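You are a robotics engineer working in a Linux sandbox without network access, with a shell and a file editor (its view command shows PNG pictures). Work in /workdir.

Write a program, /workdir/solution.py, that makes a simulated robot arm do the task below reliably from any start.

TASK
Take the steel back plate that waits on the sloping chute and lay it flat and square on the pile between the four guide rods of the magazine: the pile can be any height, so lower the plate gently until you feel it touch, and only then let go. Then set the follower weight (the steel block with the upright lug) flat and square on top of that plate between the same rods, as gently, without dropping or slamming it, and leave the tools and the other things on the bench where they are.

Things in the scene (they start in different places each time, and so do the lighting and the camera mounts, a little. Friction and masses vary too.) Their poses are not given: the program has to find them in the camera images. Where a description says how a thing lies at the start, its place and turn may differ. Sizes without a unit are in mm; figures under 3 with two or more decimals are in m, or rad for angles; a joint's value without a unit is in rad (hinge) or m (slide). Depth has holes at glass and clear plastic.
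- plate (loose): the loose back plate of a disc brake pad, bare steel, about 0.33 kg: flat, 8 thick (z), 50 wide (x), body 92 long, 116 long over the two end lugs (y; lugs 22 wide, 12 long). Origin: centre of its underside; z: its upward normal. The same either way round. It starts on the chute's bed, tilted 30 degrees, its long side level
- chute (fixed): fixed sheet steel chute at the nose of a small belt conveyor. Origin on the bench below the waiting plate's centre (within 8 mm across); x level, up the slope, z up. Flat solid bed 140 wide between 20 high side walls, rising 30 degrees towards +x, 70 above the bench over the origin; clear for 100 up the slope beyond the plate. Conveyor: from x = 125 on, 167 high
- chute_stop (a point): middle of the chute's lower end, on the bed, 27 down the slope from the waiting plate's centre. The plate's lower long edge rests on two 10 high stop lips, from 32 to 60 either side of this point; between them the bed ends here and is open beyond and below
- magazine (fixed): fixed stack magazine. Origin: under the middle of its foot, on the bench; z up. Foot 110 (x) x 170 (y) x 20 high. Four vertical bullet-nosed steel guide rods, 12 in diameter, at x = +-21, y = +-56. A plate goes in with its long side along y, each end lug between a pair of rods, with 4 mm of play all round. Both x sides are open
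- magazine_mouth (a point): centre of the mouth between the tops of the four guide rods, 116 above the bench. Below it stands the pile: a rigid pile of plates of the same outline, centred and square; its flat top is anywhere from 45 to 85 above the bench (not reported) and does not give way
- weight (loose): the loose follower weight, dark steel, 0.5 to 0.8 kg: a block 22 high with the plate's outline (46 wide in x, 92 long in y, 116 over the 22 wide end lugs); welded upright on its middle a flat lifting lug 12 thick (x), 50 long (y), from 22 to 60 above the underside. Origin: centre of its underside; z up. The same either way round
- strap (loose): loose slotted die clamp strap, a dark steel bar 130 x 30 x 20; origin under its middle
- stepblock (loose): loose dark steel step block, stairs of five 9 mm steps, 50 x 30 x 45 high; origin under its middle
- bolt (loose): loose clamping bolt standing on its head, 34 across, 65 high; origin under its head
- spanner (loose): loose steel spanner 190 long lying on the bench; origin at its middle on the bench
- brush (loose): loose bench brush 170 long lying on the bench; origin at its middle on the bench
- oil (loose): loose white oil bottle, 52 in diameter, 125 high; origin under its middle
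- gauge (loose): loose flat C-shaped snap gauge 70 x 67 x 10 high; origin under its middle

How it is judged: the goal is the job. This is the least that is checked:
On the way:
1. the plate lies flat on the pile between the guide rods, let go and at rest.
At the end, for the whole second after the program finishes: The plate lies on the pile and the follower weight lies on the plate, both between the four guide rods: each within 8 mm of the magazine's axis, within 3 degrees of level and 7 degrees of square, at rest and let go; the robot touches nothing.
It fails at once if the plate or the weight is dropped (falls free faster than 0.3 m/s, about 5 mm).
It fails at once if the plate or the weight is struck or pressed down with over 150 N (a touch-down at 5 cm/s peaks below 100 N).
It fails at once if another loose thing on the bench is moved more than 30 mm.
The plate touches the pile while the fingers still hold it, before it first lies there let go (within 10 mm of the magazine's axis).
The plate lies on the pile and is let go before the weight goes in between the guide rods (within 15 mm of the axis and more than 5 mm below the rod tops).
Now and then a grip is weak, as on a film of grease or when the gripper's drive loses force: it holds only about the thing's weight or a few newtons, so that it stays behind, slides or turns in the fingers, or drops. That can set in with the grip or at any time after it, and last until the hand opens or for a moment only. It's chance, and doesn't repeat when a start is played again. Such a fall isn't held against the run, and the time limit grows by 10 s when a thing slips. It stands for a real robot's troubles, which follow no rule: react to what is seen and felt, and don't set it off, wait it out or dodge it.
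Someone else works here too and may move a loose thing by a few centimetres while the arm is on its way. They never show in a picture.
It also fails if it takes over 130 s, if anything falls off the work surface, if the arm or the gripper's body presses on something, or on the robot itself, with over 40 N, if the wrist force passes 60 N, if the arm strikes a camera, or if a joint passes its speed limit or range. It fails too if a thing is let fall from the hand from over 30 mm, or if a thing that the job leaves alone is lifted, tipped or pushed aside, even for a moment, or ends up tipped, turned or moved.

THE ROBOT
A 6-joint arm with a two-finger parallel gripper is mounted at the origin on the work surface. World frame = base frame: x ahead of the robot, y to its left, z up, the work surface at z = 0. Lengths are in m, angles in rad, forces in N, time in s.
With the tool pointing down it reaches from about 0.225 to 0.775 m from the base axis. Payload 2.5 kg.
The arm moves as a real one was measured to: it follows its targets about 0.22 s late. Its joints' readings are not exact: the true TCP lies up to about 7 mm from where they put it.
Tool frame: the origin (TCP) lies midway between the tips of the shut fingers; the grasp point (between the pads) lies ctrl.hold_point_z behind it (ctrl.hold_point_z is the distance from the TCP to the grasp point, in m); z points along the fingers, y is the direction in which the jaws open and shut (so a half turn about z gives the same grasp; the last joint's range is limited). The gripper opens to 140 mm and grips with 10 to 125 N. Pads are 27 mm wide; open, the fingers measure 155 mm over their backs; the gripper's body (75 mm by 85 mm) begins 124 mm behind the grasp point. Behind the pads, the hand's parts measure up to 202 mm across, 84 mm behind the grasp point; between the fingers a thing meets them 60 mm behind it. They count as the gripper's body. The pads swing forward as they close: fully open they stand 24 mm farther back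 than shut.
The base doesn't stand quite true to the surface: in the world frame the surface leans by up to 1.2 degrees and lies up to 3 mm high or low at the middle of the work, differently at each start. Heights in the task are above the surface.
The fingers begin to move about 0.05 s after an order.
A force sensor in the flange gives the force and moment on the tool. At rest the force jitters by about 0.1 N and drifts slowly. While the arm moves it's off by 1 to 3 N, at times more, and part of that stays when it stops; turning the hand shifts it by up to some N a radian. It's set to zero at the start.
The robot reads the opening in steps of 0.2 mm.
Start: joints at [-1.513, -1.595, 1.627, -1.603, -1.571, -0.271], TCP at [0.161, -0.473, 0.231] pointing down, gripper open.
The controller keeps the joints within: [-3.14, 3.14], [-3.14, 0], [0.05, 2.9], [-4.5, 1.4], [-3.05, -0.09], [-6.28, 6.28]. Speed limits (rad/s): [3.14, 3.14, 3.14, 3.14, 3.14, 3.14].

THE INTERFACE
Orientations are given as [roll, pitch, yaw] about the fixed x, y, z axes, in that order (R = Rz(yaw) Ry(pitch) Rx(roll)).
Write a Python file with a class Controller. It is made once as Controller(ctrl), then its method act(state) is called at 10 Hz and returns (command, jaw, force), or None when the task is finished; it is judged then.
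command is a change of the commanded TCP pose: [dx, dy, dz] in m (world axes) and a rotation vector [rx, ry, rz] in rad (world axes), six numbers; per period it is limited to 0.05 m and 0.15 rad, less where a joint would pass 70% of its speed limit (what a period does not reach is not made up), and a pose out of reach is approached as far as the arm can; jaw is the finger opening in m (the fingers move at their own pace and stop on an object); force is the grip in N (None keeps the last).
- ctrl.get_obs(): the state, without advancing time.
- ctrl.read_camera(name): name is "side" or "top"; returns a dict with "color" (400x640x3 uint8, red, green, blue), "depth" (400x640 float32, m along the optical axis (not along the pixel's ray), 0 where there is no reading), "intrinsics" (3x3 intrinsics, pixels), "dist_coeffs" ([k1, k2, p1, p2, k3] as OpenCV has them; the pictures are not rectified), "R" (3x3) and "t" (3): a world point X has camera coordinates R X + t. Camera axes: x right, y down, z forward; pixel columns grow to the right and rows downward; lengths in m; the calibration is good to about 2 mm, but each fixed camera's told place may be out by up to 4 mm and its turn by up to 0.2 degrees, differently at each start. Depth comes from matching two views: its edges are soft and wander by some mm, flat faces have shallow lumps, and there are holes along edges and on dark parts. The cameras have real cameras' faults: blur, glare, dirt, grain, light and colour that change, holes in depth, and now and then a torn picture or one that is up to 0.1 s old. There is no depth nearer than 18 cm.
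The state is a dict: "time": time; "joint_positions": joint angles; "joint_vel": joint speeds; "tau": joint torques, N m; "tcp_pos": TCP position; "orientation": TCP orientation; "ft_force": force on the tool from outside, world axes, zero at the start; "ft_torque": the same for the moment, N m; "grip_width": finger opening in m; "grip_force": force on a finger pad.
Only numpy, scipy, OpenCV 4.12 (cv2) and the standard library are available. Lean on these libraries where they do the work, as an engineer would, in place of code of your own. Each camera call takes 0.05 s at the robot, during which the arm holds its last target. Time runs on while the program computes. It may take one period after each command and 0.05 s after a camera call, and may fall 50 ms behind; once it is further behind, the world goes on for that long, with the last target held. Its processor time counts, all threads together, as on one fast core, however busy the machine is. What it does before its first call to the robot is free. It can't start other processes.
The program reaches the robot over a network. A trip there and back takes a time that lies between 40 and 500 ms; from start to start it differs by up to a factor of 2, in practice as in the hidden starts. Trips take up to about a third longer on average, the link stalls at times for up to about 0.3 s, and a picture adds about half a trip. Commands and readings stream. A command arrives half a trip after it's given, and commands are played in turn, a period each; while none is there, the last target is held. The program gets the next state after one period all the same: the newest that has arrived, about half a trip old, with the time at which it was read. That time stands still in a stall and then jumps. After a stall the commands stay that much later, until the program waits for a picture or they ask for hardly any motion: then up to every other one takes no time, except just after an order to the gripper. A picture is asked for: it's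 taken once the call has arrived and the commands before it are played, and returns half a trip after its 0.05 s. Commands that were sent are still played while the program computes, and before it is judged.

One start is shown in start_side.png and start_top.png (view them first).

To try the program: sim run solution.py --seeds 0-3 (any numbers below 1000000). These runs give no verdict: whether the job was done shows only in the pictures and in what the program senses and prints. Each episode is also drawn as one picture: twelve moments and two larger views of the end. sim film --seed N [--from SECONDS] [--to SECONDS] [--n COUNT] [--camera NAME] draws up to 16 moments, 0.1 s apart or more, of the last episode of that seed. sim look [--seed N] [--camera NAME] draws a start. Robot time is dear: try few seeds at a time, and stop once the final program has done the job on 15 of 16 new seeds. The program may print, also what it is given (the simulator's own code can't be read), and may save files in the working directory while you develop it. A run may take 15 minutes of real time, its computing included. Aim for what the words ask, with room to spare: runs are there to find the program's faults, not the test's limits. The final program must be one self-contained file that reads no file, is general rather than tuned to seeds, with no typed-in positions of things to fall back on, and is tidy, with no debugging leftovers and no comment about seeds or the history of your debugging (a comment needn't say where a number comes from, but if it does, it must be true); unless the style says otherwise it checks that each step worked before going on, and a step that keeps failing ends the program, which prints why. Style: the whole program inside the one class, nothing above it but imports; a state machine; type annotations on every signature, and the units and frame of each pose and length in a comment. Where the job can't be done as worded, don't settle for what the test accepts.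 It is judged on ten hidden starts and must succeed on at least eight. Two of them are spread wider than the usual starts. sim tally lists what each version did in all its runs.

View /workdir/start_side.png

View /workdir/start_top.png

```bash
cd /workdir; ls -la; sim --help; sim run --help; sim film --help; sim look --help; nproc; python3 -V; python3 -c "import matplotlib; print(matplotlib.__version__)"
```

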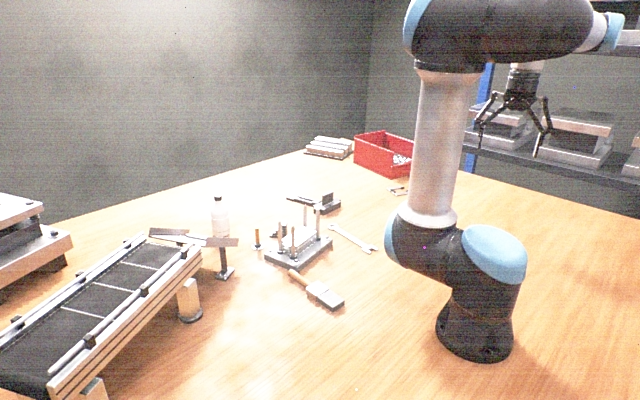

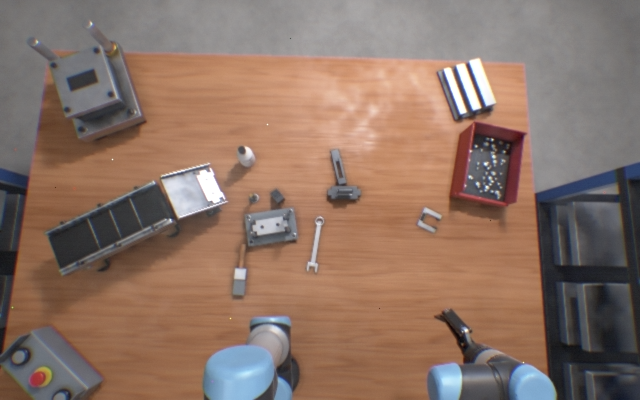

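```text
total 764
drwxr-xr-x  3 agent agent   4096 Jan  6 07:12 .
drwxr-xr-x 23 root  root    4096 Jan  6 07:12 ..
drwxr-xr-x  2 agent agent   4096 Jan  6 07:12 pics
-rw-r--r--  1 agent agent 451506 Jan  1  1970 start_side.png
-rw-r--r--  1 agent agent 311838 Jan  1  1970 start_top.png
usage: sim [-h] {run,look,film,tally} ...

positional arguments:
  {run,look,film,tally}

options:
  -h, --help            show this help message and exit
usage: sim run [-h] [--seeds SEEDS] [--film] program

positional arguments:
  program

options:
  -h, --help     show this help message and exit
  --seeds SEEDS
  --film
usage: sim film [-h] [--seed SEED] [--from START] [--to STOP] [--n N]
                [--camera CAMERA]

options:
  -h, --help       show this help message and exit
  --seed SEED
  --from START
  --to STOP
  --n N
  --camera CAMERA
usage: sim look [-h] [--seed SEED] [--camera CAMERA]

options:
  -h, --help       show this help message and exit
  --seed SEED
  --camera CAMERA
4
Python 3.13.15
Traceback (most recent call last):
  File "<string>", line 1, in <module>
    import matplotlib; print(matplotlib.__version__)
    ^^^^^^^^^^^^^^^^^
ModuleNotFoundError: No module named 'matplotlib'
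```

```bash
cd /workdir; mkdir -p data; cat > cap.py <<'E'
import numpy as np, pickle, time, os
class Controller:
    def __init__(s, ctrl):
        s.c=ctrl
        print([a for a in dir(ctrl) if not a.startswith('_')], ctrl.hold_point_z)
    def act(s, st):
        print(st)
        d={'st':st,'top':[], 'side':[]}
        for i in range(4):
            for n in('top','side'):
                d[n].append(s.c.read_camera(n))
            print(s.c.get_obs()['time'])
        k=len(os.listdir('data'))
        pickle.dump(d,open('data/c_%d_%d.pkl'%(time.time()*1000,os.getpid()),'wb'))
        for n in('top','side'):
            print({k:v for k,v in d[n][0].items() if k not in('color','depth')})
        return None
E
time sim run cap.py --seeds 0-1; ls data pics; sim tally
```

```text
seed 0: ran (7.32 s)
  peaks (forces smoothed over 0.04 s; joint_speed as a share of its limit): {'wrist_N': 0.01, 'joint_speed': 0.0}
  printed:
    ['IKError', 'get_obs', 'hold_point_z', 'read_camera'] 0.0188
    {'time': 0.0, 'joint_positions': array([-1.513296, -1.5945  ,  1.6272  , -1.6035  , -1.5708  , -0.271308]), 'joint_vel': array([ 0.00051367, -0.00019794, -0.00077908, -0.00037764, -0.00095007,
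           -0.00022094]), 'tau': array([-1.74677010e-01, -2.23200202e+01, -2.37121462e+01, -2.64324257e+00,
           -1.04533372e-03,  2.02223074e-03]), 'tcp_pos': array([ 0.16146099, -0.47322173,  0.23119886]), 'orientation': array([ 3.14158813e+00, -2.55445470e-06, -1.24198800e+00]), 'ft_force': array([0., 0., 0.]), 'ft_torque': array([-5.00106040e-05, -7.03665176e-04,  4.25654383e-04]), 'grip_force': 0.0, 'grip_width': 0.140024}
    1.275
    2.7833
    4.2917
    5.7917
    {'intrinsics': array([[358.85833333,   0.        , 315.125     ],
           [  0.        , 358.8       , 203.75      ],
           [  0.        ,   0.        ,   1.        ]]), 'dist_coeffs': array([-0.04981,  0.05189, -0.00034,  0.00079, -0.01515]), 'R': array([[-0.00588585, -0.99994088, -0.00914318],
           [-0.98535367,  0.00735775, -0.17036432],
           [ 0.17042152,  0.00800653, -0.98533872]]), 't': array([-0.12260139,  0.55641009,  1.14374519])}
    {'intrinsics': array([[391.42,   0.  , 319.06],
           [  0.  , 390.97, 198.53],
           [  0.  ,   0.  ,   1.  ]]), 'dist_coeffs': array([-0.05472,  0.0615 ,  0.0004 ,  0.00075, -0.02051]), 'R': array([[-0.7348752 , -0.67815459,  0.00804987],
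           [-0.28603236,  0.29915019, -0.91032668],
           [ 0.61493409, -0.67127902, -0.41381221]]), 't': array([0.31754846, 0.27971207, 0.77130033])}
seed 1: ran (6.75 s)
  peaks (forces smoothed over 0.04 s; joint_speed as a share of its limit): {'wrist_N': 0.02, 'joint_speed': 0.0}
  printed:
    ['IKError', 'get_obs', 'hold_point_z', 'read_camera'] 0.0188
    {'time': 0.0, 'joint_positions': array([-1.513296, -1.5945  ,  1.6272  , -1.6035  , -1.5708  , -0.271296]), 'joint_vel': array([-3.57364354e-04,  5.21747749e-05, -7.93633991e-04, -5.45461426e-05,
            9.72301297e-04,  6.63366967e-04]), 'tau': array([ 3.97232720e-01, -2.28104978e+01, -2.36758584e+01, -2.62033352e+00,
            3.65734962e-02,  4.53054658e-03]), 'tcp_pos': array([ 0.16146099, -0.47322173,  0.23119886]), 'orientation': array([ 3.14158813e+00, -2.55450898e-06, -1.24200000e+00]), 'ft_force': array([0., 0., 0.]), 'ft_torque': array([0.00815588, 0.00543694, 0.00307323]), 'grip_force': 0.0, 'grip_width': 0.140024}
    1.15
    2.5167
    3.875
    5.2417
    {'intrinsics': array([[358.85833333,   0.        , 315.125     ],
           [  0.        , 358.8       , 203.75      ],
           [  0.        ,   0.        ,   1.        ]]), 'dist_coeffs': array([-0.04981,  0.05189, -0.00034,  0.00079, -0.01515]), 'R': array([[-0.01997797, -0.9997992 , -0.00156062],
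           [-0.98648135,  0.01996575, -0.16265273],
           [ 0.16265123, -0.00170995, -0.98668214]]), 't': array([-0.10196654,  0.5574353 ,  1.16884553])}
    {'intrinsics': array([[391.42,   0.  , 319.06],
           [  0.  , 390.97, 198.53],
           [  0.  ,   0.  ,   1.  ]]), 'dist_coeffs': array([-0.05472,  0.0615 ,  0.0004 ,  0.00075, -0.02051]), 'R': array([[-0.74788646, -0.66377992, -0.00787825],
           [-0.27669315,  0.32249646, -0.90522756],
           [ 0.60341258, -0.67482757, -0.4248541 ]]), 't': array([0.33624577, 0.27070082, 0.79281977])}
2 run
data:
c_1799219593444_865.pkl
c_1799219593529_864.pkl

pics:
version 1, cap.py: 2 runs, on seeds 0-1; peak wrist force 0 N, highest fall 0 mm, largest shift of a thing to be left alone 0 mm
The program as it stands hasn't run.

real	0m12.230s
user	0m0.033s
sys	0m0.005s
```

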